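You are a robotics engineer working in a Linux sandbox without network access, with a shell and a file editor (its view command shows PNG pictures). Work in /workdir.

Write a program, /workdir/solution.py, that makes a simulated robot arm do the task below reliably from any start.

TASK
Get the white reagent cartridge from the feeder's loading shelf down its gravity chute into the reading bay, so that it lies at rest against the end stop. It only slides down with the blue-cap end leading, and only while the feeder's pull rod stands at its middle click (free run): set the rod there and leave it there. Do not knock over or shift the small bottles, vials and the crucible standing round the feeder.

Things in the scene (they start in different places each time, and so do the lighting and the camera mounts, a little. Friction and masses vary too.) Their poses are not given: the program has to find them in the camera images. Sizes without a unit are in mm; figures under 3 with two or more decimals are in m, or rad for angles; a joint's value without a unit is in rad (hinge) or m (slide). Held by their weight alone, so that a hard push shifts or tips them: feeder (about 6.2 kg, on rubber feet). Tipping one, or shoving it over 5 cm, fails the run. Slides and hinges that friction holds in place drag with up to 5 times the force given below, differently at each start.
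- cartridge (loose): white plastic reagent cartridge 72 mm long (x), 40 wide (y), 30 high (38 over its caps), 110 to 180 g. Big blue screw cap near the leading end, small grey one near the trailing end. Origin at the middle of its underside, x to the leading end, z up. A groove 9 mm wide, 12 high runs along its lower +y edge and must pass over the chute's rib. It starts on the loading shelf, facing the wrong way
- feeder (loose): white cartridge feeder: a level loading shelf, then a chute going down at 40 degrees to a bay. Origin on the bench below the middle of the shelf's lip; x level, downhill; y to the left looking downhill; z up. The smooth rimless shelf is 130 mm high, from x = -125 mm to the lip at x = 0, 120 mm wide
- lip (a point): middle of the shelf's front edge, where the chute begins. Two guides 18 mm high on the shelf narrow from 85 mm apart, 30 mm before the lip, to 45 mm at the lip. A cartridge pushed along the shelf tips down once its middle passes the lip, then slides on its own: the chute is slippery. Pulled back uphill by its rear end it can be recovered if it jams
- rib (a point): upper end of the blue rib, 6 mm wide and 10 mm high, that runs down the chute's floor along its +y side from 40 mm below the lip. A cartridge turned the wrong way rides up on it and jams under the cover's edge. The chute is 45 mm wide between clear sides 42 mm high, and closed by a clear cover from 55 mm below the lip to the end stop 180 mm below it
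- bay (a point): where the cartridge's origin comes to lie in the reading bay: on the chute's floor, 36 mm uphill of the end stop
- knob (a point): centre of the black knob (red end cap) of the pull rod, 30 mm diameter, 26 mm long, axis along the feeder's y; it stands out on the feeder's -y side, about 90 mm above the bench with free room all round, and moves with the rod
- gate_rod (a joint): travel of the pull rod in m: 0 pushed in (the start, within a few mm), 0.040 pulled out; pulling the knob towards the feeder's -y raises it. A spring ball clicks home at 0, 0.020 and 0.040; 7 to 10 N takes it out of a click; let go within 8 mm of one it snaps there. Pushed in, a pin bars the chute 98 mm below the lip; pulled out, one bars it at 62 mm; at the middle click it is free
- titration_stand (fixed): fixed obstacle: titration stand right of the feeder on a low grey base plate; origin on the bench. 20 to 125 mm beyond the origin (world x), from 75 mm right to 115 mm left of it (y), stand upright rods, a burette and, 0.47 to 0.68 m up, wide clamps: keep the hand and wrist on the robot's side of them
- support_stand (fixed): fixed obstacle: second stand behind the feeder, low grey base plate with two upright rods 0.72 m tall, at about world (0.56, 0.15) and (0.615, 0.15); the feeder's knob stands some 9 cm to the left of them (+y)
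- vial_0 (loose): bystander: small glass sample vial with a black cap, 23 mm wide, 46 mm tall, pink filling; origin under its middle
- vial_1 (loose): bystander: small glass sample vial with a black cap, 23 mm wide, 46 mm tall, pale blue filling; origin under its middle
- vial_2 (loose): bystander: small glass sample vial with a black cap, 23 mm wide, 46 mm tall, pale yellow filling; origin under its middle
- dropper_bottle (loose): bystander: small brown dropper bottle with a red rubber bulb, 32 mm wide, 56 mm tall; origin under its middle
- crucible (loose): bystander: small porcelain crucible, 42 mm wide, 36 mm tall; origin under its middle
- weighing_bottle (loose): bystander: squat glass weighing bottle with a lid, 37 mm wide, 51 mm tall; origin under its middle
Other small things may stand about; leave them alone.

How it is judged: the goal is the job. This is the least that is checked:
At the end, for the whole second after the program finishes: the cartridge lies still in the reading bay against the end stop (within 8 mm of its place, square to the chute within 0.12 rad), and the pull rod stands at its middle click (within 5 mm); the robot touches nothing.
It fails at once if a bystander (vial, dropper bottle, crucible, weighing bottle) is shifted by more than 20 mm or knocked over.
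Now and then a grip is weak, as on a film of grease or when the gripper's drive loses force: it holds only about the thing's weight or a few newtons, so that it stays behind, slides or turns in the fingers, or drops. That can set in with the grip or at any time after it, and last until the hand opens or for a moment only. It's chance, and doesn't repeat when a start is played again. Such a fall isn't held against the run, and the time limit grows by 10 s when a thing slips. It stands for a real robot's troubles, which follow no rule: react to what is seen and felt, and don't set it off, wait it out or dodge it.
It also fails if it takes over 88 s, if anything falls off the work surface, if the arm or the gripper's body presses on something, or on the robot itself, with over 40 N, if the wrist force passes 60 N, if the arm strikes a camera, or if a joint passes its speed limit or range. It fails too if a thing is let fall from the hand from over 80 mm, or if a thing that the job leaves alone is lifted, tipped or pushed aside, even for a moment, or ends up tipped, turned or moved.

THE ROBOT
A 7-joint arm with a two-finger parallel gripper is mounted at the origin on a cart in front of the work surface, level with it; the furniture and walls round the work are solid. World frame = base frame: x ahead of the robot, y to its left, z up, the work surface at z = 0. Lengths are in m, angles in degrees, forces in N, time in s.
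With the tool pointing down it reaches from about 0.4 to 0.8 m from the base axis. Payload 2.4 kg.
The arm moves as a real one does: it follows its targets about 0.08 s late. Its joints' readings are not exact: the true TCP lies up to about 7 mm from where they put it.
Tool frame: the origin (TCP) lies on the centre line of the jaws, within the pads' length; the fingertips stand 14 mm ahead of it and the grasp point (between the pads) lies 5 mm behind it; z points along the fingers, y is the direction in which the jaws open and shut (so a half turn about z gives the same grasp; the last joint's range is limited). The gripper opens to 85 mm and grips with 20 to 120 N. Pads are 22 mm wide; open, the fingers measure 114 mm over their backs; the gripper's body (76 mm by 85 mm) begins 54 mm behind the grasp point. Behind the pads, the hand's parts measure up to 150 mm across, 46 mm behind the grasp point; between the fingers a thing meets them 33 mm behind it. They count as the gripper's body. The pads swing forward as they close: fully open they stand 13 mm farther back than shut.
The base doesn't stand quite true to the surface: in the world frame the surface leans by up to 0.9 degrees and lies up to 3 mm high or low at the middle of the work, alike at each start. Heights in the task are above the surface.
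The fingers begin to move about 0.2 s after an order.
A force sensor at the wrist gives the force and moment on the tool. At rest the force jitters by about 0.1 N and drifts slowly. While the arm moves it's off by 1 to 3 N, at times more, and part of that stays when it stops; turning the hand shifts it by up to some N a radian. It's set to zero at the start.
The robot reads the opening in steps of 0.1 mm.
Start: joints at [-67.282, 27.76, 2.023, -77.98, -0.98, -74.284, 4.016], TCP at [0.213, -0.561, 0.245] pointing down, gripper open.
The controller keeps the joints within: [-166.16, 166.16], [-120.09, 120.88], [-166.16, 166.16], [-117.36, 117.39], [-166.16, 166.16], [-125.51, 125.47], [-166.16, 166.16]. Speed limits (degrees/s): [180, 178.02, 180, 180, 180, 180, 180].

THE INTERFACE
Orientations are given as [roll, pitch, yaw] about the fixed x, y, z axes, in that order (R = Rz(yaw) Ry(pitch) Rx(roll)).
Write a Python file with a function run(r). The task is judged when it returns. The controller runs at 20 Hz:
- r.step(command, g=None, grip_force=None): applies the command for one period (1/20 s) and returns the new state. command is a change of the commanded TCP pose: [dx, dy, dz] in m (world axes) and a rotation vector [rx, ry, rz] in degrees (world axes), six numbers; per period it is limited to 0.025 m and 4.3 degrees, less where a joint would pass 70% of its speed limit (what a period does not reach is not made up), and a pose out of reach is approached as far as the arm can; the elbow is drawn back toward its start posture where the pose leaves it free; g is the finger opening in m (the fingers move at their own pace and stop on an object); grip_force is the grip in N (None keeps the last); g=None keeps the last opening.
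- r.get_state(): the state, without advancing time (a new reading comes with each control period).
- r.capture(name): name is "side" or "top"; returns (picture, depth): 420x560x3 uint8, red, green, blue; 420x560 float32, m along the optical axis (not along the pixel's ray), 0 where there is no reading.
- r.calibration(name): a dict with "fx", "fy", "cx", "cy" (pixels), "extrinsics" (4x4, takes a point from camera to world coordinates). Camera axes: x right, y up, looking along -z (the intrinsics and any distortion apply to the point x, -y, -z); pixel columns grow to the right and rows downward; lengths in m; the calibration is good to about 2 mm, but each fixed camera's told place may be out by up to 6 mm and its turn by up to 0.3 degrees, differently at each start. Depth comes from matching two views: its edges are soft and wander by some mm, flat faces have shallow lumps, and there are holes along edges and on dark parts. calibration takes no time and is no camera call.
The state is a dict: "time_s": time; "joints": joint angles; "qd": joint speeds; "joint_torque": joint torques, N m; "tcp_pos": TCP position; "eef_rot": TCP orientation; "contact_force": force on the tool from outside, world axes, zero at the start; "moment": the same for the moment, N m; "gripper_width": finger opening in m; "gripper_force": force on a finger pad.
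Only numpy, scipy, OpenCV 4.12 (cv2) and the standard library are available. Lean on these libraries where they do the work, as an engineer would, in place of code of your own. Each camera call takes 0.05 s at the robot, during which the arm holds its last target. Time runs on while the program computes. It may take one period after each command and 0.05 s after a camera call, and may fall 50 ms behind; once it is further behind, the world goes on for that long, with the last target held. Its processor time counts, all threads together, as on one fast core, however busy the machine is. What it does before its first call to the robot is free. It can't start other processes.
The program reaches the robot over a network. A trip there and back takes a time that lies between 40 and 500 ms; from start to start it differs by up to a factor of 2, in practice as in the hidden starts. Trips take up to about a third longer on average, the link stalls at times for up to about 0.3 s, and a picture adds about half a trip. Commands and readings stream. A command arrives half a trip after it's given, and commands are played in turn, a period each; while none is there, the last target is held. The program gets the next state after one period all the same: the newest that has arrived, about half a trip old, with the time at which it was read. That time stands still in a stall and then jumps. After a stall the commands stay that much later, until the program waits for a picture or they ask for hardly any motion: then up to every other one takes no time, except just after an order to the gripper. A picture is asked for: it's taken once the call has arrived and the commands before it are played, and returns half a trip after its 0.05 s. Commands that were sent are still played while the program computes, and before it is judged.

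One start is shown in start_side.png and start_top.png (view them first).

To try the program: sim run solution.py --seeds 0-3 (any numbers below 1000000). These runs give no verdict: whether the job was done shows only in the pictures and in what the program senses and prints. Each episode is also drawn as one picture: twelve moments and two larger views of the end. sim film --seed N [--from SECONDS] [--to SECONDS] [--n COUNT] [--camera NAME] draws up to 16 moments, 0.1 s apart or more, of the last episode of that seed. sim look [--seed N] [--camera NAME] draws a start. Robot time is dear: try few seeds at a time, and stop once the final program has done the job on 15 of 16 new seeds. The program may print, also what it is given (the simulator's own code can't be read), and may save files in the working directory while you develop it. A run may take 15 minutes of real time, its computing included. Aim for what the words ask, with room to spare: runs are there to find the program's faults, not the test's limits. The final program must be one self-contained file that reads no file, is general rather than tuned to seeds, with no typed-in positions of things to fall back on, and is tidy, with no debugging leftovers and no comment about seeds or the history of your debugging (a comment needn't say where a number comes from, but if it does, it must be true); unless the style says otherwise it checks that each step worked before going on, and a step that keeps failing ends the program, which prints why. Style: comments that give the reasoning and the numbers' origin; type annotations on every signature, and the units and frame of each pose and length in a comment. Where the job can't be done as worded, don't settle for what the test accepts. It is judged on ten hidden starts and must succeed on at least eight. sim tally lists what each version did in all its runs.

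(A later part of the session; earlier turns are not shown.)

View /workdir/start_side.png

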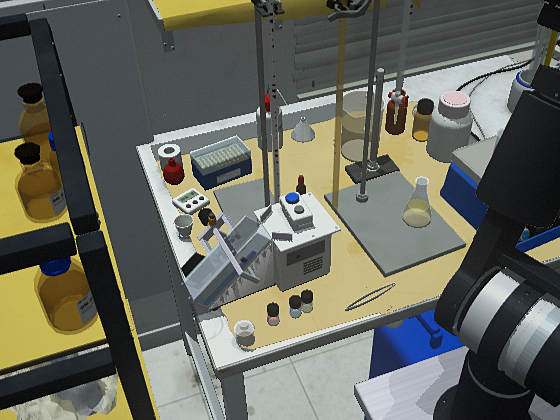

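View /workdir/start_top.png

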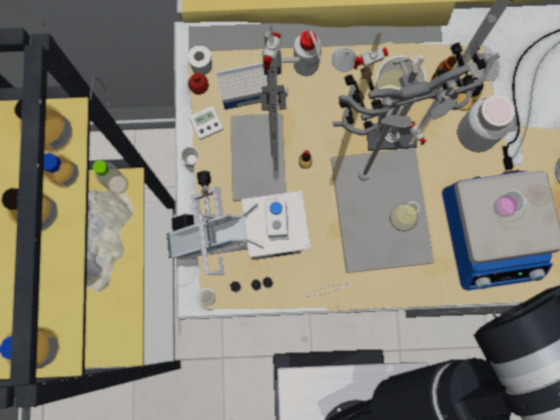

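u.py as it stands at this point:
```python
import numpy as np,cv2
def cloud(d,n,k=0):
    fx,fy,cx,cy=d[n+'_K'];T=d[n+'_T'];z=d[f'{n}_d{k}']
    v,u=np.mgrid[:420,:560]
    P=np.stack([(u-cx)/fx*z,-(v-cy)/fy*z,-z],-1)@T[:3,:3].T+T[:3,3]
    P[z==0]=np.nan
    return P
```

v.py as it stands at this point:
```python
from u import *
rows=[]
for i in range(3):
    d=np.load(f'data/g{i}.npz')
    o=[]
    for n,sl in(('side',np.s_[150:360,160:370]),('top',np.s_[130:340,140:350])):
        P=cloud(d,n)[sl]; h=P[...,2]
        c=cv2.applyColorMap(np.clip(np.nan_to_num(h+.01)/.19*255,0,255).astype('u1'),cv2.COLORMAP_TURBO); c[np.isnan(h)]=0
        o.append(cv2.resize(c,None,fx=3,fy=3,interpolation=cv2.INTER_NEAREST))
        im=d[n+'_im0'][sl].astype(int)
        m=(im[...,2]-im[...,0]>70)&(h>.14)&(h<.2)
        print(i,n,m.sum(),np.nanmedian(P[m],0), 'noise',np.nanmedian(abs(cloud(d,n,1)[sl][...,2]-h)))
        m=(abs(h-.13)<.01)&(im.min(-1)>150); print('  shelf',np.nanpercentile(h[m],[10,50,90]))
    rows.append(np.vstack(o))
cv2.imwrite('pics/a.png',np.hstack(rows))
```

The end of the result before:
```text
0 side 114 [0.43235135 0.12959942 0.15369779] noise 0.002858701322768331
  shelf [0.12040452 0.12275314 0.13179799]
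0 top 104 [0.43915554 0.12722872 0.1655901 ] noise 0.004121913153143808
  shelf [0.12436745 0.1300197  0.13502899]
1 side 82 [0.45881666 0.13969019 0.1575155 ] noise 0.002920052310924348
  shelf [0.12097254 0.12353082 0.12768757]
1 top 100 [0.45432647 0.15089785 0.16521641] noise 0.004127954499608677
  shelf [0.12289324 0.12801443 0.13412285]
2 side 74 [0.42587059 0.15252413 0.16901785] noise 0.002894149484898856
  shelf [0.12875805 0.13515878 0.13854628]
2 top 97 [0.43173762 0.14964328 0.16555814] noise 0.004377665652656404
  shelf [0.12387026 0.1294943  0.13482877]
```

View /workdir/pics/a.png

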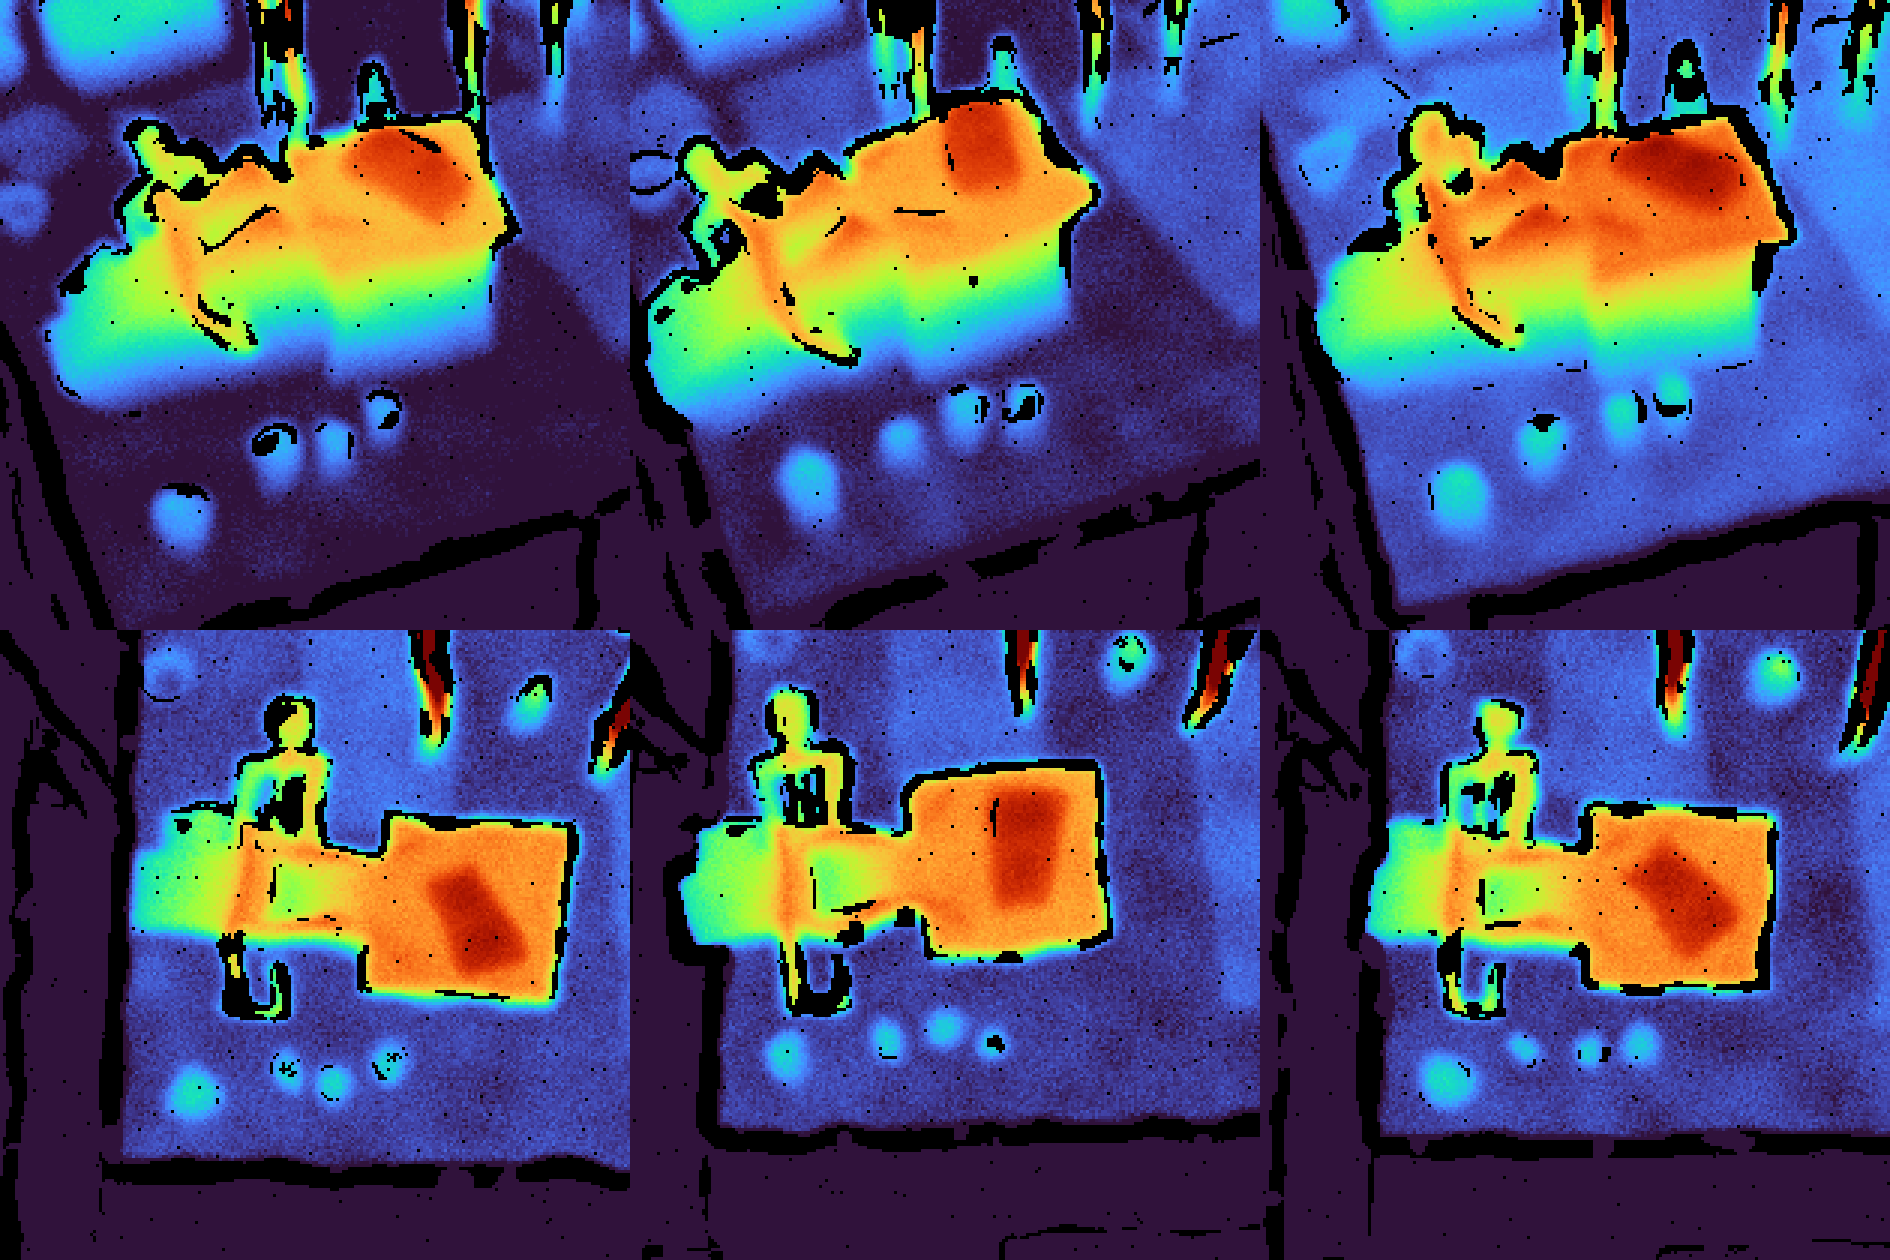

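```bash
cd /workdir; cat > v.py <<'E'
from u import *
H=np.full((500,700),-1.)
for i in range(1):
  d=np.load(f'data/g{i}.npz')
  for n in('side','top'):
    P=cloud(d,n).reshape(-1,3);P=P[np.isfinite(P[:,0])]
    r=((0.9-P[:,0])/.002).astype(int);c=((0.7-P[:,1])/.002).astype(int)
    m=(r>=0)&(r<500)&(c>=0)&(c<700)
    np.maximum.at(H,(r[m],c[m]),P[m,2])
H=cv2.dilate(H,np.ones((2,2)))
c=cv2.applyColorMap(np.clip(H/.8*255,0,255).astype('u1'),cv2.COLORMAP_TURBO);c[H<-.05]=0
c=cv2.resize(c,None,fx=2,fy=2,interpolation=0)
for x in np.arange(0,.9,.1): cv2.line(c,(0,int((.9-x)*1000)),(1400,int((.9-x)*1000)),(128,128,128));cv2.putText(c,f'{x:.1f}',(0,int((.9-x)*1000)),0,.5,(255,255,255))
for y in np.arange(-.6,.7,.1): cv2.line(c,(int((.7-y)*1000),0),(int((.7-y)*1000),1000),(128,128,128));cv2.putText(c,f'{y:.1f}',(int((.7-y)*1000),990),0,.5,(255,255,255))
for k in range(9):
    col=cv2.applyColorMap(np.array([[min(255,k/8*255)]],'u1'),cv2.COLORMAP_TURBO)[0,0].tolist();cv2.putText(c,f'z={k/10}',(60,740+k*25),0,.7,col,2)
cv2.imwrite('pics/a.png',c)
for i in range(6):
  d=np.load(f'data/g{i}.npz');P=cloud(d,'top');im=d['top_im0'].astype(int)
  m=(abs(P[...,2])<.02)&(im[...,0]-im[...,2]>35)
  Q=P[m];A=np.c_[Q[:,0]-.42,Q[:,1]-.15,np.ones(len(Q))];w=np.linalg.lstsq(A,Q[:,2],rcond=None)[0];print(i,m.sum(),w,d['top_K'],d['top_T'][:3,3])
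E
python3 v.py
```

View /workdir/pics/a.png

```text
0 31613 [-0.0022337   0.00426373  0.00313214] [640.08936338 640.08936338 278.94341864 205.64209043] [0.23247917 0.15396023 1.39268777]
1 34907 [-0.00227976  0.00636949  0.00036765] [640.08936338 640.08936338 278.94341864 205.64209043] [0.2322342  0.14328056 1.38817917]
2 31846 [-0.00319049  0.00071626  0.00153044] [640.08936338 640.08936338 278.94341864 205.64209043] [0.23386854 0.13527212 1.41193821]
3 31565 [ 0.0016512   0.00419658 -0.00188251] [640.08936338 640.08936338 278.94341864 205.64209043] [0.21864237 0.1356858  1.41709419]
4 33151 [-0.00361203  0.00397032 -0.00379602] [640.08936338 640.08936338 278.94341864 205.64209043] [0.2344082  0.14149557 1.38476227]
5 31796 [-0.00179581  0.00279268 -0.00593611] [640.08936338 640.08936338 278.94341864 205.64209043] [0.20896911 0.14160704 1.41489113]
```

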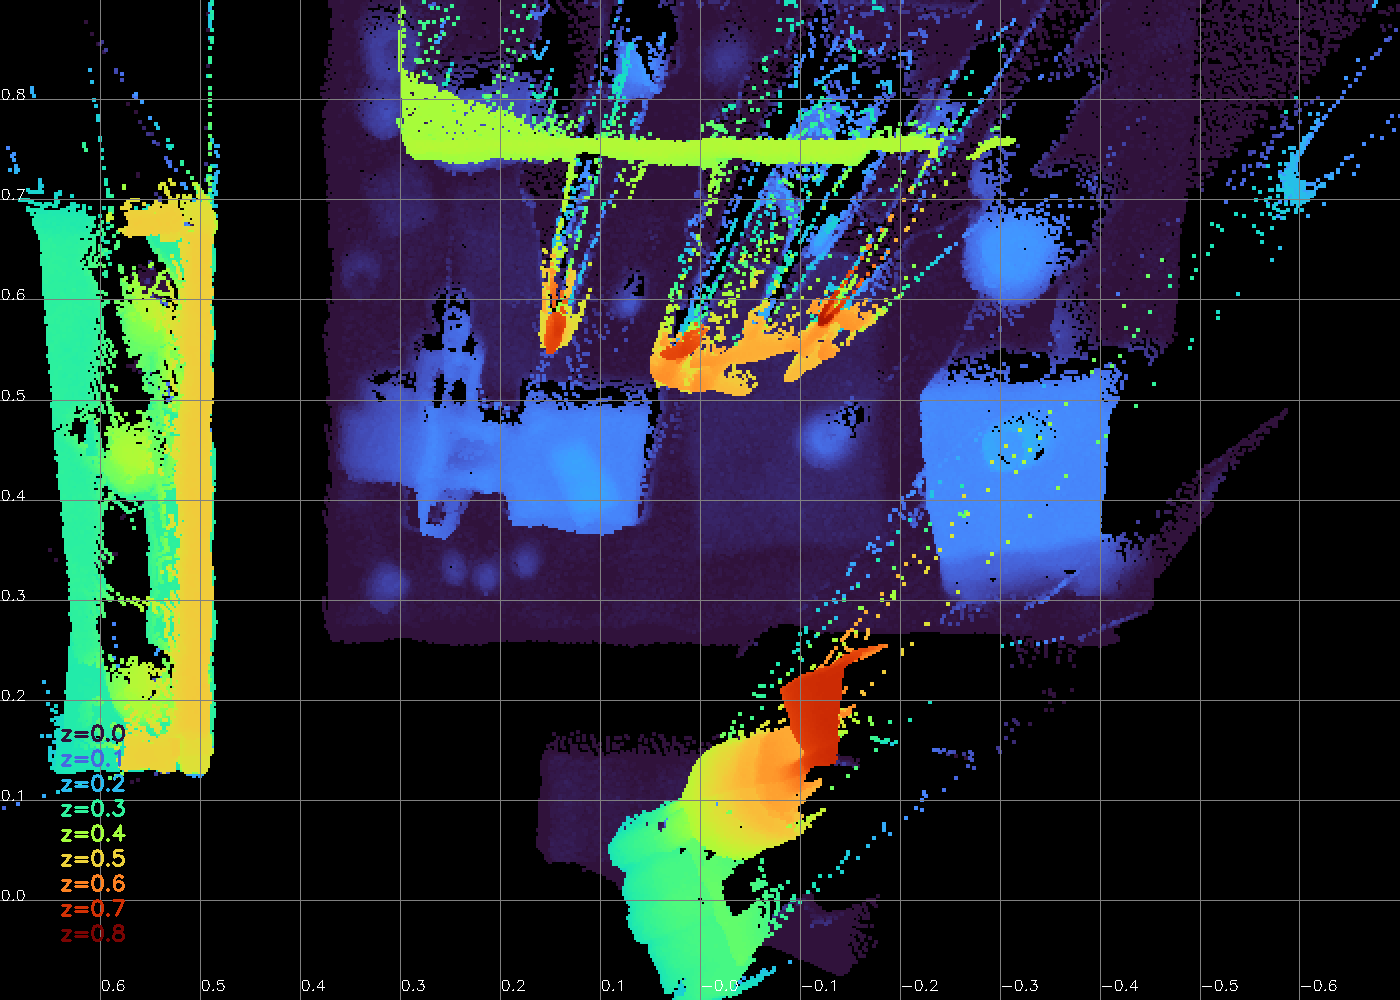

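```bash
cd /workdir; cat > ex.py <<'E'
import numpy as np, pickle
from scipy.spatial.transform import Rotation as Ro
def run(r):
    s=r.get_state(); p=s['tcp_pos'].copy(); R=Ro.from_euler('xyz',s['eef_rot'],degrees=True)
    log=[];caps=[]
    def go(q,yaw,n,g=None,tilt=(0,0,0)):
        nonlocal p,R
        R1=Ro.from_rotvec(tilt,degrees=True)*Ro.from_euler('xyz',[180,0,yaw],degrees=True)
        dv=(R1*R.inv()).as_rotvec(degrees=True);dp=np.array(q)-p
        t=np.linspace(0,1,n+1);w=np.diff(3*t*t-2*t**3)
        for k in w:
            p=p+dp*k
            s=r.step(np.r_[dp*k,dv*k],g);log.append((p.copy(),s))
        R=R1
    def cap():
        for i in range(8): log.append((p.copy(),r.step(np.zeros(6))))
        caps.append((r.get_state(),{n:r.capture(n) for n in('side','top')}));s=r.get_state();print(p,s['tcp_pos'],s['eef_rot'],s['joints'].round(1),s['contact_force'])
    go([.2,-.36,.30],-60,25)
    go([.35,-.16,.30],-25,25);cap()
    go([.38,.0,.30],0,20);cap()
    go([.39,.12,.28],0,20,.06);cap()
    go([.41,.13,.22],90,35,0.0);cap()
    go([.41,.13,.22],-90,70,0.06);cap()
    go([.41,.26,.24],0,35,0.05);cap()
    go([.50,.26,.22],0,25,0.05,(-20,0,0));cap()
    go([.36,.30,.28],0,25,0.05,(0,10,0));cap()
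    pickle.dump((log,caps,{n:r.calibration(n) for n in('side','top')}),open('data/ex.pk','wb'))
E
sed -i 's/(-20,0,0)/(-15,0,0)/' ex.py; sim run ex.py --seeds 0
cat > v.py <<'E'
import pickle,numpy as np,cv2
log,caps,cal=pickle.load(open('data/ex.pk','rb'))
for j in (0,1):
  cv2.imwrite(f'pics/{"ab"[j]}.png',np.vstack([np.hstack([c[1][n][0] for c in caps[4*j:4*j+4]]) for n in('side','top')])[...,::-1])
E
python3 v.py
```

View /workdir/pics/a.png

View /workdir/pics/b.png

```text
seed 0: ran (22.02 s)
  peaks (forces smoothed over 0.04 s; joint_speed as a share of its limit): {'wrist_N': 0.95, 'joint_speed': 0.41}
  printed:
    [ 0.35 -0.16  0.3 ] [ 0.34982307 -0.16039847  0.30028261] [-1.79992669e+02 -1.60823926e-02 -2.50351863e+01] [ -28.2   -2.6    8.5 -107.9    0.4  -74.8    5.2] [-1.10990223 -0.16008961 -0.15101557]
    [3.80000000e-01 2.81892565e-18 3.00000000e-01] [ 0.38010386 -0.00053349  0.30030744] [-1.79992056e+02 -5.71720782e-02 -3.66334056e-02] [  -5.8   -3.7   10.5 -108.8    0.7  -74.7    4.6] [-1.90877309 -0.65379583 -0.13318319]
    [0.39 0.12 0.28] [0.39016291 0.1194625  0.28036893] [ 1.79997475e+02 -6.01345167e-02 -4.49567281e-02] [  11.9    0.8   10.2 -107.3   -0.2  -71.8   22.3] [-1.79333117 -0.51437919  0.07583058]
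    [0.41 0.13 0.22] [0.4099768  0.12954314 0.22025725] [-1.79992488e+02 -3.60080020e-02  8.99992135e+01] [  18.7    7.8    3.7 -108.8   -0.5  -63.4  -67.3] [-1.10217956 -2.92363219  0.01758209]
    [0.41 0.13 0.22] [0.41022272 0.1297077  0.22041566] [-1.79993775e+02 -3.95941457e-02 -9.00154138e+01] [  35.9   11.8  -15.5 -105.1    3.5  -63.6  109.2] [ 0.55070196 -0.05885098 -0.04074285]
    [0.41 0.26 0.24] [0.41004095 0.25969492 0.240355  ] [ 1.79988241e+02 -5.49409391e-02  1.58260367e-02] [ 36.1  14.1   0.4 -98.1  -0.2 -67.8  36.6] [-1.77032142 -0.72199661  0.06900537]
    [0.5  0.26 0.22] [0.50006708 0.2594904  0.22055417] [ 1.64972556e+02 -6.06046869e-02  1.00463020e-02] [ 37.7  30.1  -0.7 -81.1 -11.9 -78.2  40.5] [-1.78968316 -0.76988704  0.00232868]
    [0.36 0.3  0.28] [0.35978561 0.29951832 0.28011626] [1.79968984e+02 9.98630798e+00 5.06515474e-03] [ 39.2  15.4   0.8 -90.3   6.2 -82.   38.8] [-1.44073122 -0.65282041  0.20821149]
seed 0 drawn, picture: /workdir/pics/film_7_0.png
1 run
```

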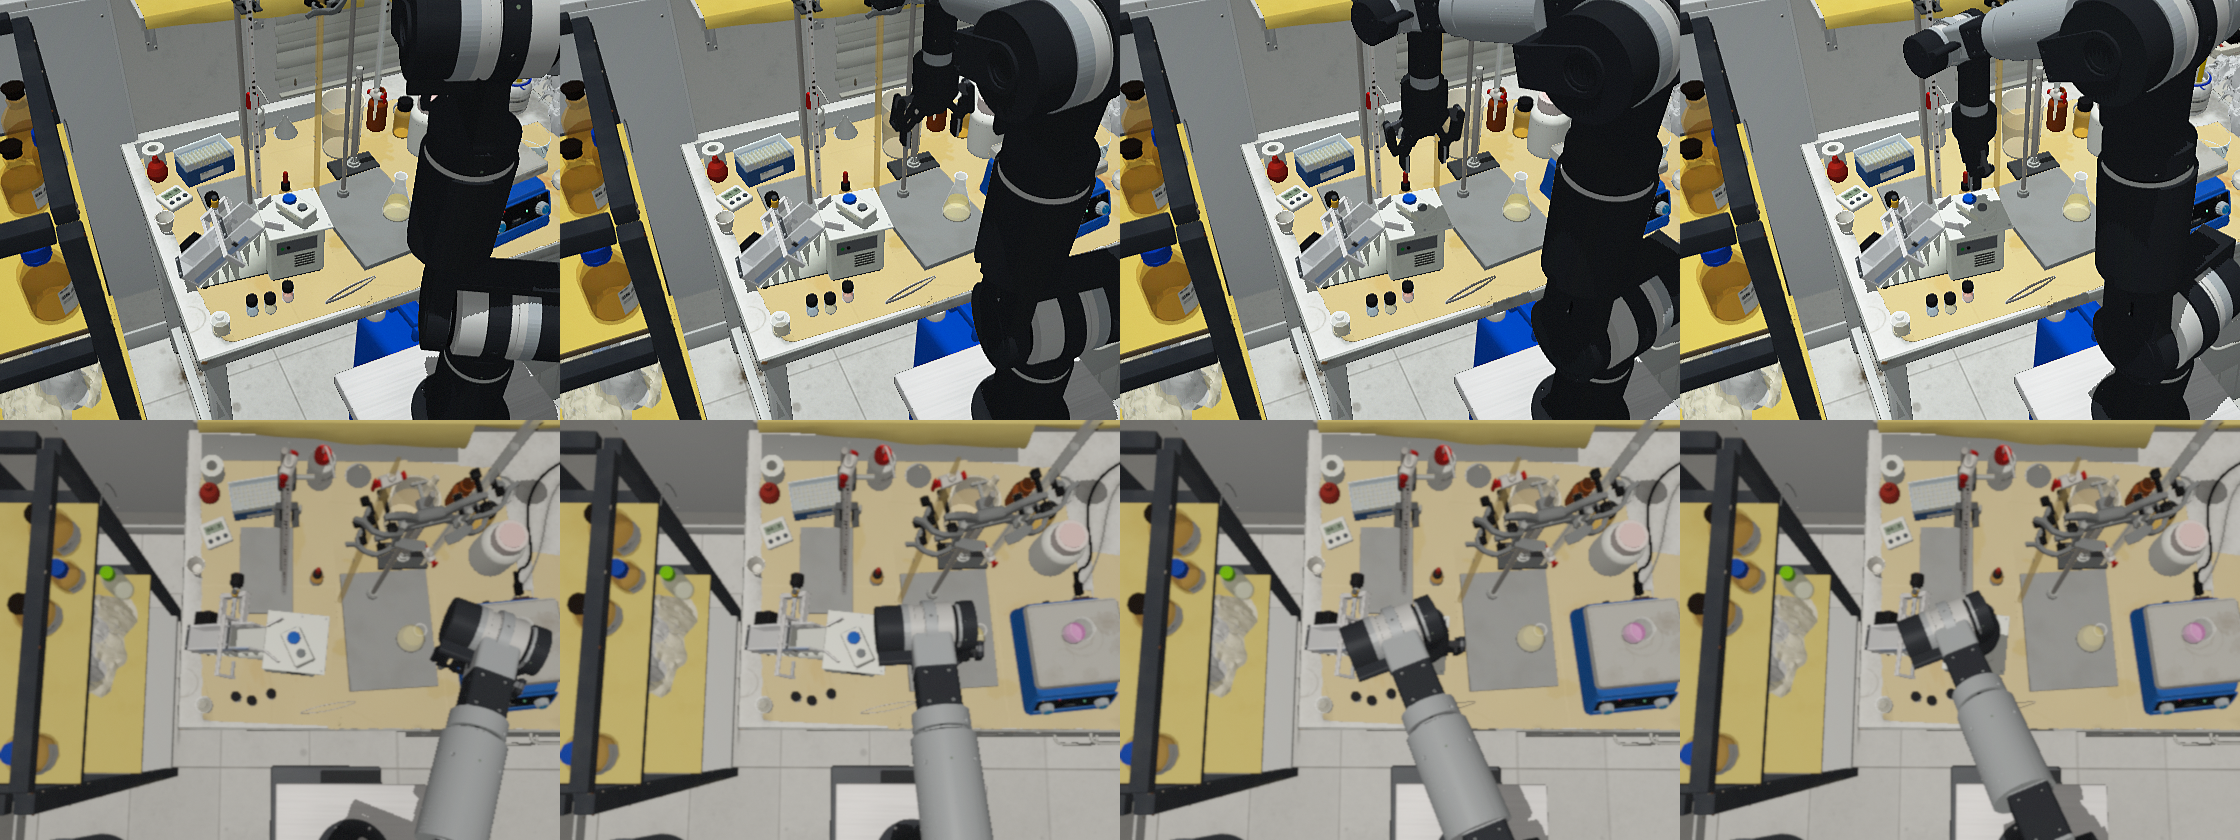

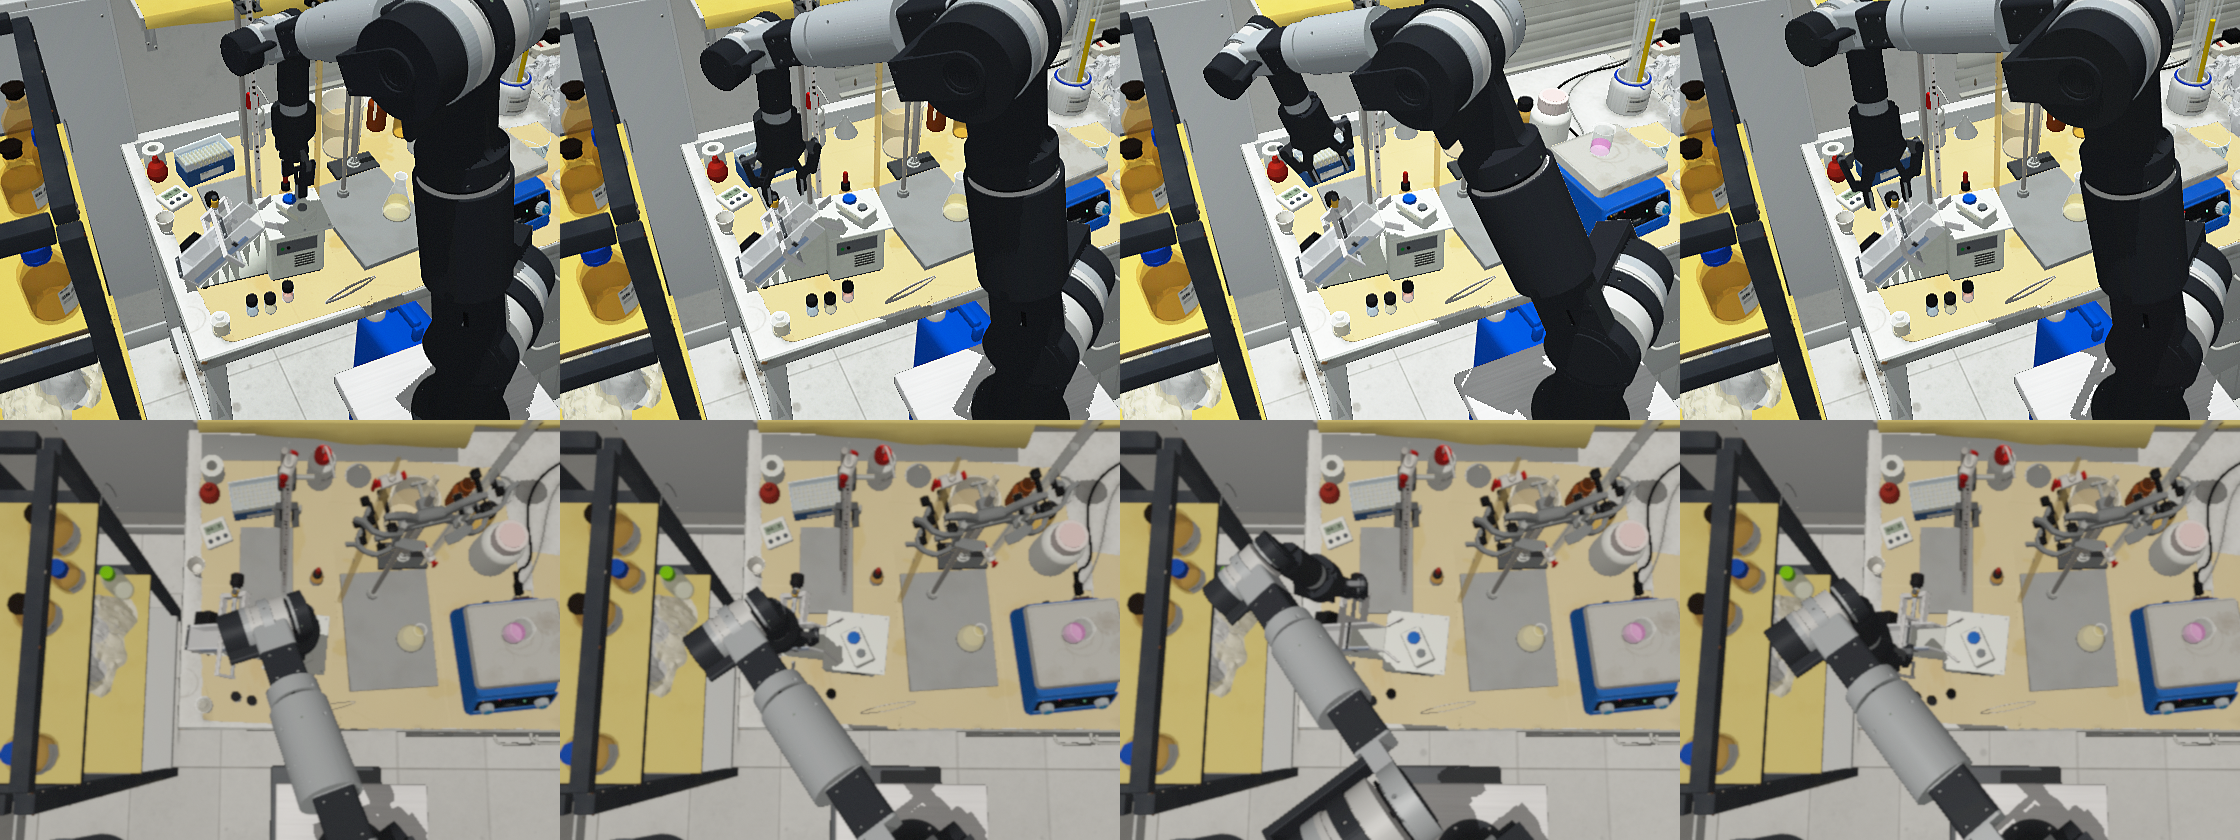

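```bash
cd /workdir; cat > kin.py <<'E'
import pickle,numpy as np
from scipy.spatial.transform import Rotation as Ro
from scipy.optimize import least_squares
log,caps,cal=pickle.load(open('data/ex.pk','rb'))
Q=np.array([s['joints'] for _,s in log]);P=np.array([s['tcp_pos'] for _,s in log]);E=Ro.from_euler('xyz',[s['eef_rot'] for _,s in log],degrees=True).as_matrix()
def fk(q,x,sg=(1,1,1,-1,1,-1,1)):
    R=np.eye(3);p=np.zeros(3);o=[]
    off=[[0,0,x[0]],[x[4],x[7],0],[0,0,x[1]],[x[5],x[8],0],[0,0,x[2]],[x[6],x[9],0],[x[10],0,x[3]]]
    for i,a in enumerate('zyzyzyz'):
        p=p+R@np.array(off[i]); o.append(p); R=R@Ro.from_euler(a,sg[i]*q[i],degrees=True).as_matrix()
    return p,R,o
if __name__=='__main__':
  import itertools
  for s3,s5,s7 in itertools.product((1,-1),repeat=3):
    sg=(1,1,s3,-1,s5,-1,s7)
    f=least_squares(lambda x:np.r_[np.concatenate([fk(q,x,sg)[0]-p for q,p in zip(Q[::12],P[::12])]),1e-3*x[4:]],np.r_[.35,.4,.4,.35,np.zeros(7)])
    print(sg,f.x.round(4),np.abs(f.fun).max().round(4), np.std([Ro.from_matrix(fk(q,f.x,sg)[1].T@e).magnitude() for q,e in zip(Q[::12],E[::12])]).round(4))
  T=np.array([s['time_s'] for _,s in log]);print(np.diff(T)[:80].round(2))
  print(np.array([np.r_[p,s['tcp_pos'],s['contact_force'],s['gripper_width']] for p,s in log[75:135]]).round(4))
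E
python3 -c "
import numpy as np;np.set_printoptions(suppress=True,linewidth=160);exec(open('kin.py').read())"
```

View /workdir/pics/film_7_0.png

```text
(1, 1, 1, -1, 1, -1, 1) [ 0.2676  0.4399  0.4066  0.3003  0.      0.      0.      0.0764 -0.0644 -0.0463 -0.    ] 0.0001 0.0
(1, 1, 1, -1, 1, -1, -1) [ 0.2676  0.4399  0.4066  0.3003  0.      0.      0.      0.0764 -0.0644 -0.0463 -0.    ] 0.0001 0.9243
(1, 1, 1, -1, -1, -1, 1) [-0.1151  0.369   0.3775 -0.0129 -0.0288 -0.0066 -0.1379  0.0972 -0.1741  0.0381 -0.0182] 0.0323 0.0239
(1, 1, 1, -1, -1, -1, -1) [-0.1151  0.369   0.3775 -0.0129 -0.0288 -0.0066 -0.1379  0.0972 -0.1741  0.0381 -0.0182] 0.0323 0.9115
(1, 1, -1, -1, 1, -1, 1) [-0.0289  0.4604  0.1893  0.1043  0.77    0.087  -0.0048 -0.1987  0.0029  0.1587  0.6699] 0.0648 0.1839
(1, 1, -1, -1, 1, -1, -1) [-0.0289  0.4604  0.1893  0.1043  0.77    0.087  -0.0048 -0.1987  0.0029  0.1587  0.6699] 0.0648 0.908
(1, 1, -1, -1, -1, -1, 1) [-0.3724  0.3958  0.1758 -0.1738  0.6982  0.0764 -0.1378 -0.2247  0.3421 -0.1493  0.6185] 0.0595 0.1882
(1, 1, -1, -1, -1, -1, -1) [-0.3724  0.3958  0.1758 -0.1738  0.6982  0.0764 -0.1378 -0.2247  0.3421 -0.1493  0.6185] 0.0595 0.9039
[0.05 0.04 0.06 0.05 0.05 0.02 0.08 0.04 0.06 0.04 0.06 0.05 0.05 0.04 0.06 0.05 0.05 0.05 0.05 0.05 0.05 0.05 0.05 0.04 0.06 0.05 0.05 0.05 0.05 0.05 0.05
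 0.05 0.05 0.05 0.04 0.06 0.05 0.05 0.05 0.05 0.05 0.04 0.06 0.05 0.05 0.05 0.04 0.06 0.05 0.05 0.05 0.05 0.05 0.05 0.05 0.05 0.05 0.5  0.05 0.05 0.05 0.05
 0.05 0.05 0.05 0.05 0.04 0.06 0.05 0.05 0.05 0.05 0.05 0.05 0.05 0.04 0.06 0.05 0.05 0.05]
[[ 0.3792 -0.0045  0.3     0.3745 -0.0328  0.3009 -0.9251 -0.8607  0.5482  0.0854]
 [ 0.3798 -0.0012  0.3     0.3754 -0.025   0.3007 -1.4498 -0.5979  0.3932  0.0854]
 [ 0.38    0.      0.3     0.3768 -0.0154  0.3005 -1.4057 -0.3453  0.2451  0.0854]
 [ 0.38    0.      0.3     0.3779 -0.0088  0.3005 -1.4849 -0.4615 -0.5921  0.0854]
 [ 0.38    0.      0.3     0.3789 -0.0037  0.3005 -2.0905 -0.1577  0.0131  0.0854]
 [ 0.38    0.      0.3     0.3796 -0.0002  0.3005 -1.2599  0.4167 -0.3965  0.0854]
 [ 0.38    0.      0.3     0.38    0.0012  0.3004 -1.4655 -0.1104 -0.0303  0.0854]
 [ 0.38    0.      0.3     0.38    0.001   0.3003 -1.4797 -0.2504 -0.1101  0.0854]
 [ 0.38    0.      0.3     0.3799  0.0003  0.3003 -1.5401 -0.7373 -0.2095  0.0854]
 [ 0.38    0.      0.3     0.3799 -0.0003  0.3003 -1.6486 -0.7421 -0.104   0.0854]
 [ 0.38    0.      0.3     0.3799 -0.0006  0.3003 -1.8279 -0.6887  0.0036  0.0854]
 [ 0.3801  0.0009  0.2999  0.3801 -0.0005  0.3003 -1.8222 -0.6851 -0.0733  0.0854]
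 [ 0.3803  0.0034  0.2994  0.3801 -0.0005  0.3003 -1.7678 -0.6013 -0.1041  0.0854]
 [ 0.3806  0.0073  0.2988  0.3801 -0.0005  0.3003 -1.7949 -1.0928 -0.0723  0.0854]
 [ 0.381   0.0125  0.2979  0.3801  0.      0.3003 -1.6942 -0.9808 -0.2989  0.0854]
 [ 0.3816  0.0188  0.2969  0.3801  0.0018  0.3001 -1.8583 -1.0417  0.0996  0.0854]
 [ 0.3822  0.0259  0.2957  0.3804  0.0046  0.2996 -1.9673 -1.2924 -0.1832  0.0854]
 [ 0.3828  0.0338  0.2944  0.381   0.0089  0.2991 -1.7672 -0.8677  0.1007  0.0809]
 [ 0.3835  0.0422  0.293   0.3816  0.0132  0.2985 -2.185  -1.709   0.6229  0.0755]
 [ 0.3843  0.051   0.2915  0.3826  0.0207  0.2976 -1.9875 -1.1789  0.4608  0.0674]
 [ 0.385   0.06    0.29    0.3835  0.0283  0.2966 -1.943  -0.8439  0.0487  0.0608]
 [ 0.3857  0.069   0.2885  0.3841  0.0352  0.2955 -1.0812 -0.7995  0.6028  0.06  ]
 [ 0.3865  0.0778  0.287   0.3849  0.0454  0.2938 -1.1661 -1.415   0.5766  0.06  ]
 [ 0.3872  0.0862  0.2856  0.3855  0.0543  0.2922 -1.4919 -1.3736  0.2666  0.06  ]
 [ 0.3878  0.0941  0.2843  0.386   0.0633  0.2904 -1.3184 -1.2258  0.3491  0.06  ]
 [ 0.3884  0.1013  0.2831  0.3862  0.0722  0.2884 -1.5062 -1.1596  0.2997  0.06  ]
 [ 0.389   0.1075  0.2821  0.3866  0.0808  0.2867 -1.2228 -0.5394  0.836   0.06  ]
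 [ 0.3894  0.1127  0.2812  0.3872  0.089   0.2852 -1.3703 -0.8411  0.3506  0.06  ]
 [ 0.3897  0.1166  0.2806  0.3879  0.0967  0.284  -1.6163 -0.1311  0.5238  0.06  ]
 [ 0.3899  0.1191  0.2801  0.3885  0.1036  0.2828 -1.6693  0.1567  0.1622  0.06  ]
 [ 0.39    0.12    0.28    0.389   0.1094  0.2818 -1.7536 -0.0618  0.0201  0.06  ]
 [ 0.39    0.12    0.28    0.3894  0.1142  0.281  -1.9115 -0.6481  0.5439  0.06  ]
 [ 0.39    0.12    0.28    0.3896  0.1182  0.2805 -2.0096 -0.4896 -0.0427  0.06  ]
 [ 0.39    0.12    0.28    0.3897  0.1205  0.2802 -1.9235  0.0496 -0.0981  0.06  ]
 [ 0.39    0.12    0.28    0.3898  0.1209  0.2801 -1.787  -0.4295  0.1391  0.06  ]
 [ 0.39    0.12    0.28    0.3899  0.1203  0.2802 -1.4833 -0.6248 -0.1085  0.06  ]
 [ 0.39    0.12    0.28    0.39    0.1197  0.2804 -1.896  -0.7883 -0.1892  0.06  ]
 [ 0.39    0.12    0.28    0.3901  0.1194  0.2804 -1.7939 -0.5886  0.1861  0.06  ]
 [ 0.39    0.12    0.28    0.3901  0.1194  0.2805 -1.783  -0.6896 -0.0101  0.06  ]
 [ 0.39    0.12    0.2799  0.3902  0.1195  0.2804 -1.7699 -0.4348 -0.0002  0.06  ]
 [ 0.3902  0.1201  0.2794  0.3902  0.1195  0.2804 -1.7568 -0.4955  0.0619  0.06  ]
 [ 0.3904  0.1202  0.2788  0.3901  0.1195  0.2804 -1.5994 -0.9116  0.2175  0.06  ]
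 [ 0.3907  0.1204  0.2778  0.39    0.1199  0.2803 -1.649  -0.3829  0.3633  0.06  ]
 [ 0.3911  0.1206  0.2767  0.3901  0.1201  0.28   -1.8208 -0.4891  0.112   0.06  ]
 [ 0.3916  0.1208  0.2753  0.3903  0.12    0.2796 -1.8106 -0.6066 -0.226   0.06  ]
 [ 0.3921  0.121   0.2738  0.3907  0.1199  0.2788 -1.7548 -0.9113 -0.1339  0.0542]
 [ 0.3927  0.1213  0.272   0.391   0.1201  0.278  -1.249  -1.084   0.1315  0.048 ]
 [ 0.3933  0.1216  0.2701  0.3916  0.1204  0.2767 -1.9401 -0.6702  0.5967  0.0393]
 [ 0.394   0.122   0.2681  0.3922  0.1207  0.2757 -2.1795 -0.2917 -0.2068  0.0331]
 [ 0.3947  0.1223  0.2659  0.3931  0.1211  0.2744 -1.9932 -0.6641  0.5709  0.0255]
 [ 0.3954  0.1227  0.2637  0.3941  0.1217  0.2727 -1.3657 -0.7927  0.0631  0.0167]
 [ 0.3962  0.1231  0.2613  0.3949  0.122   0.2708 -1.8559 -0.9221 -0.2256  0.0093]
 [ 0.397   0.1235  0.2589  0.3956  0.1224  0.2687 -2.4414 -1.4799 -0.0163  0.0017]
 [ 0.3979  0.1239  0.2564  0.3961  0.1227  0.2668 -2.4223 -1.0116  0.4175  0.0001]
 [ 0.3987  0.1244  0.2538  0.397   0.1231  0.2641 -2.5042 -1.2284  0.4257  0.    ]
 [ 0.3996  0.1248  0.2513  0.3977  0.1234  0.2621 -1.8837 -1.0854  0.3227  0.    ]
 [ 0.4004  0.1252  0.2487  0.3987  0.1239  0.2592 -1.5163 -1.4369  0.3459  0.    ]
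 [ 0.4013  0.1256  0.2462  0.3995  0.1243  0.2567 -1.915  -0.9789  0.6353  0.    ]
 [ 0.4021  0.1261  0.2436  0.4003  0.1248  0.2541 -2.1981 -1.5298  0.4595  0.    ]
 [ 0.403   0.1265  0.2411  0.4011  0.1251  0.252  -2.7862 -2.3492 -0.0398  0.    ]]
```

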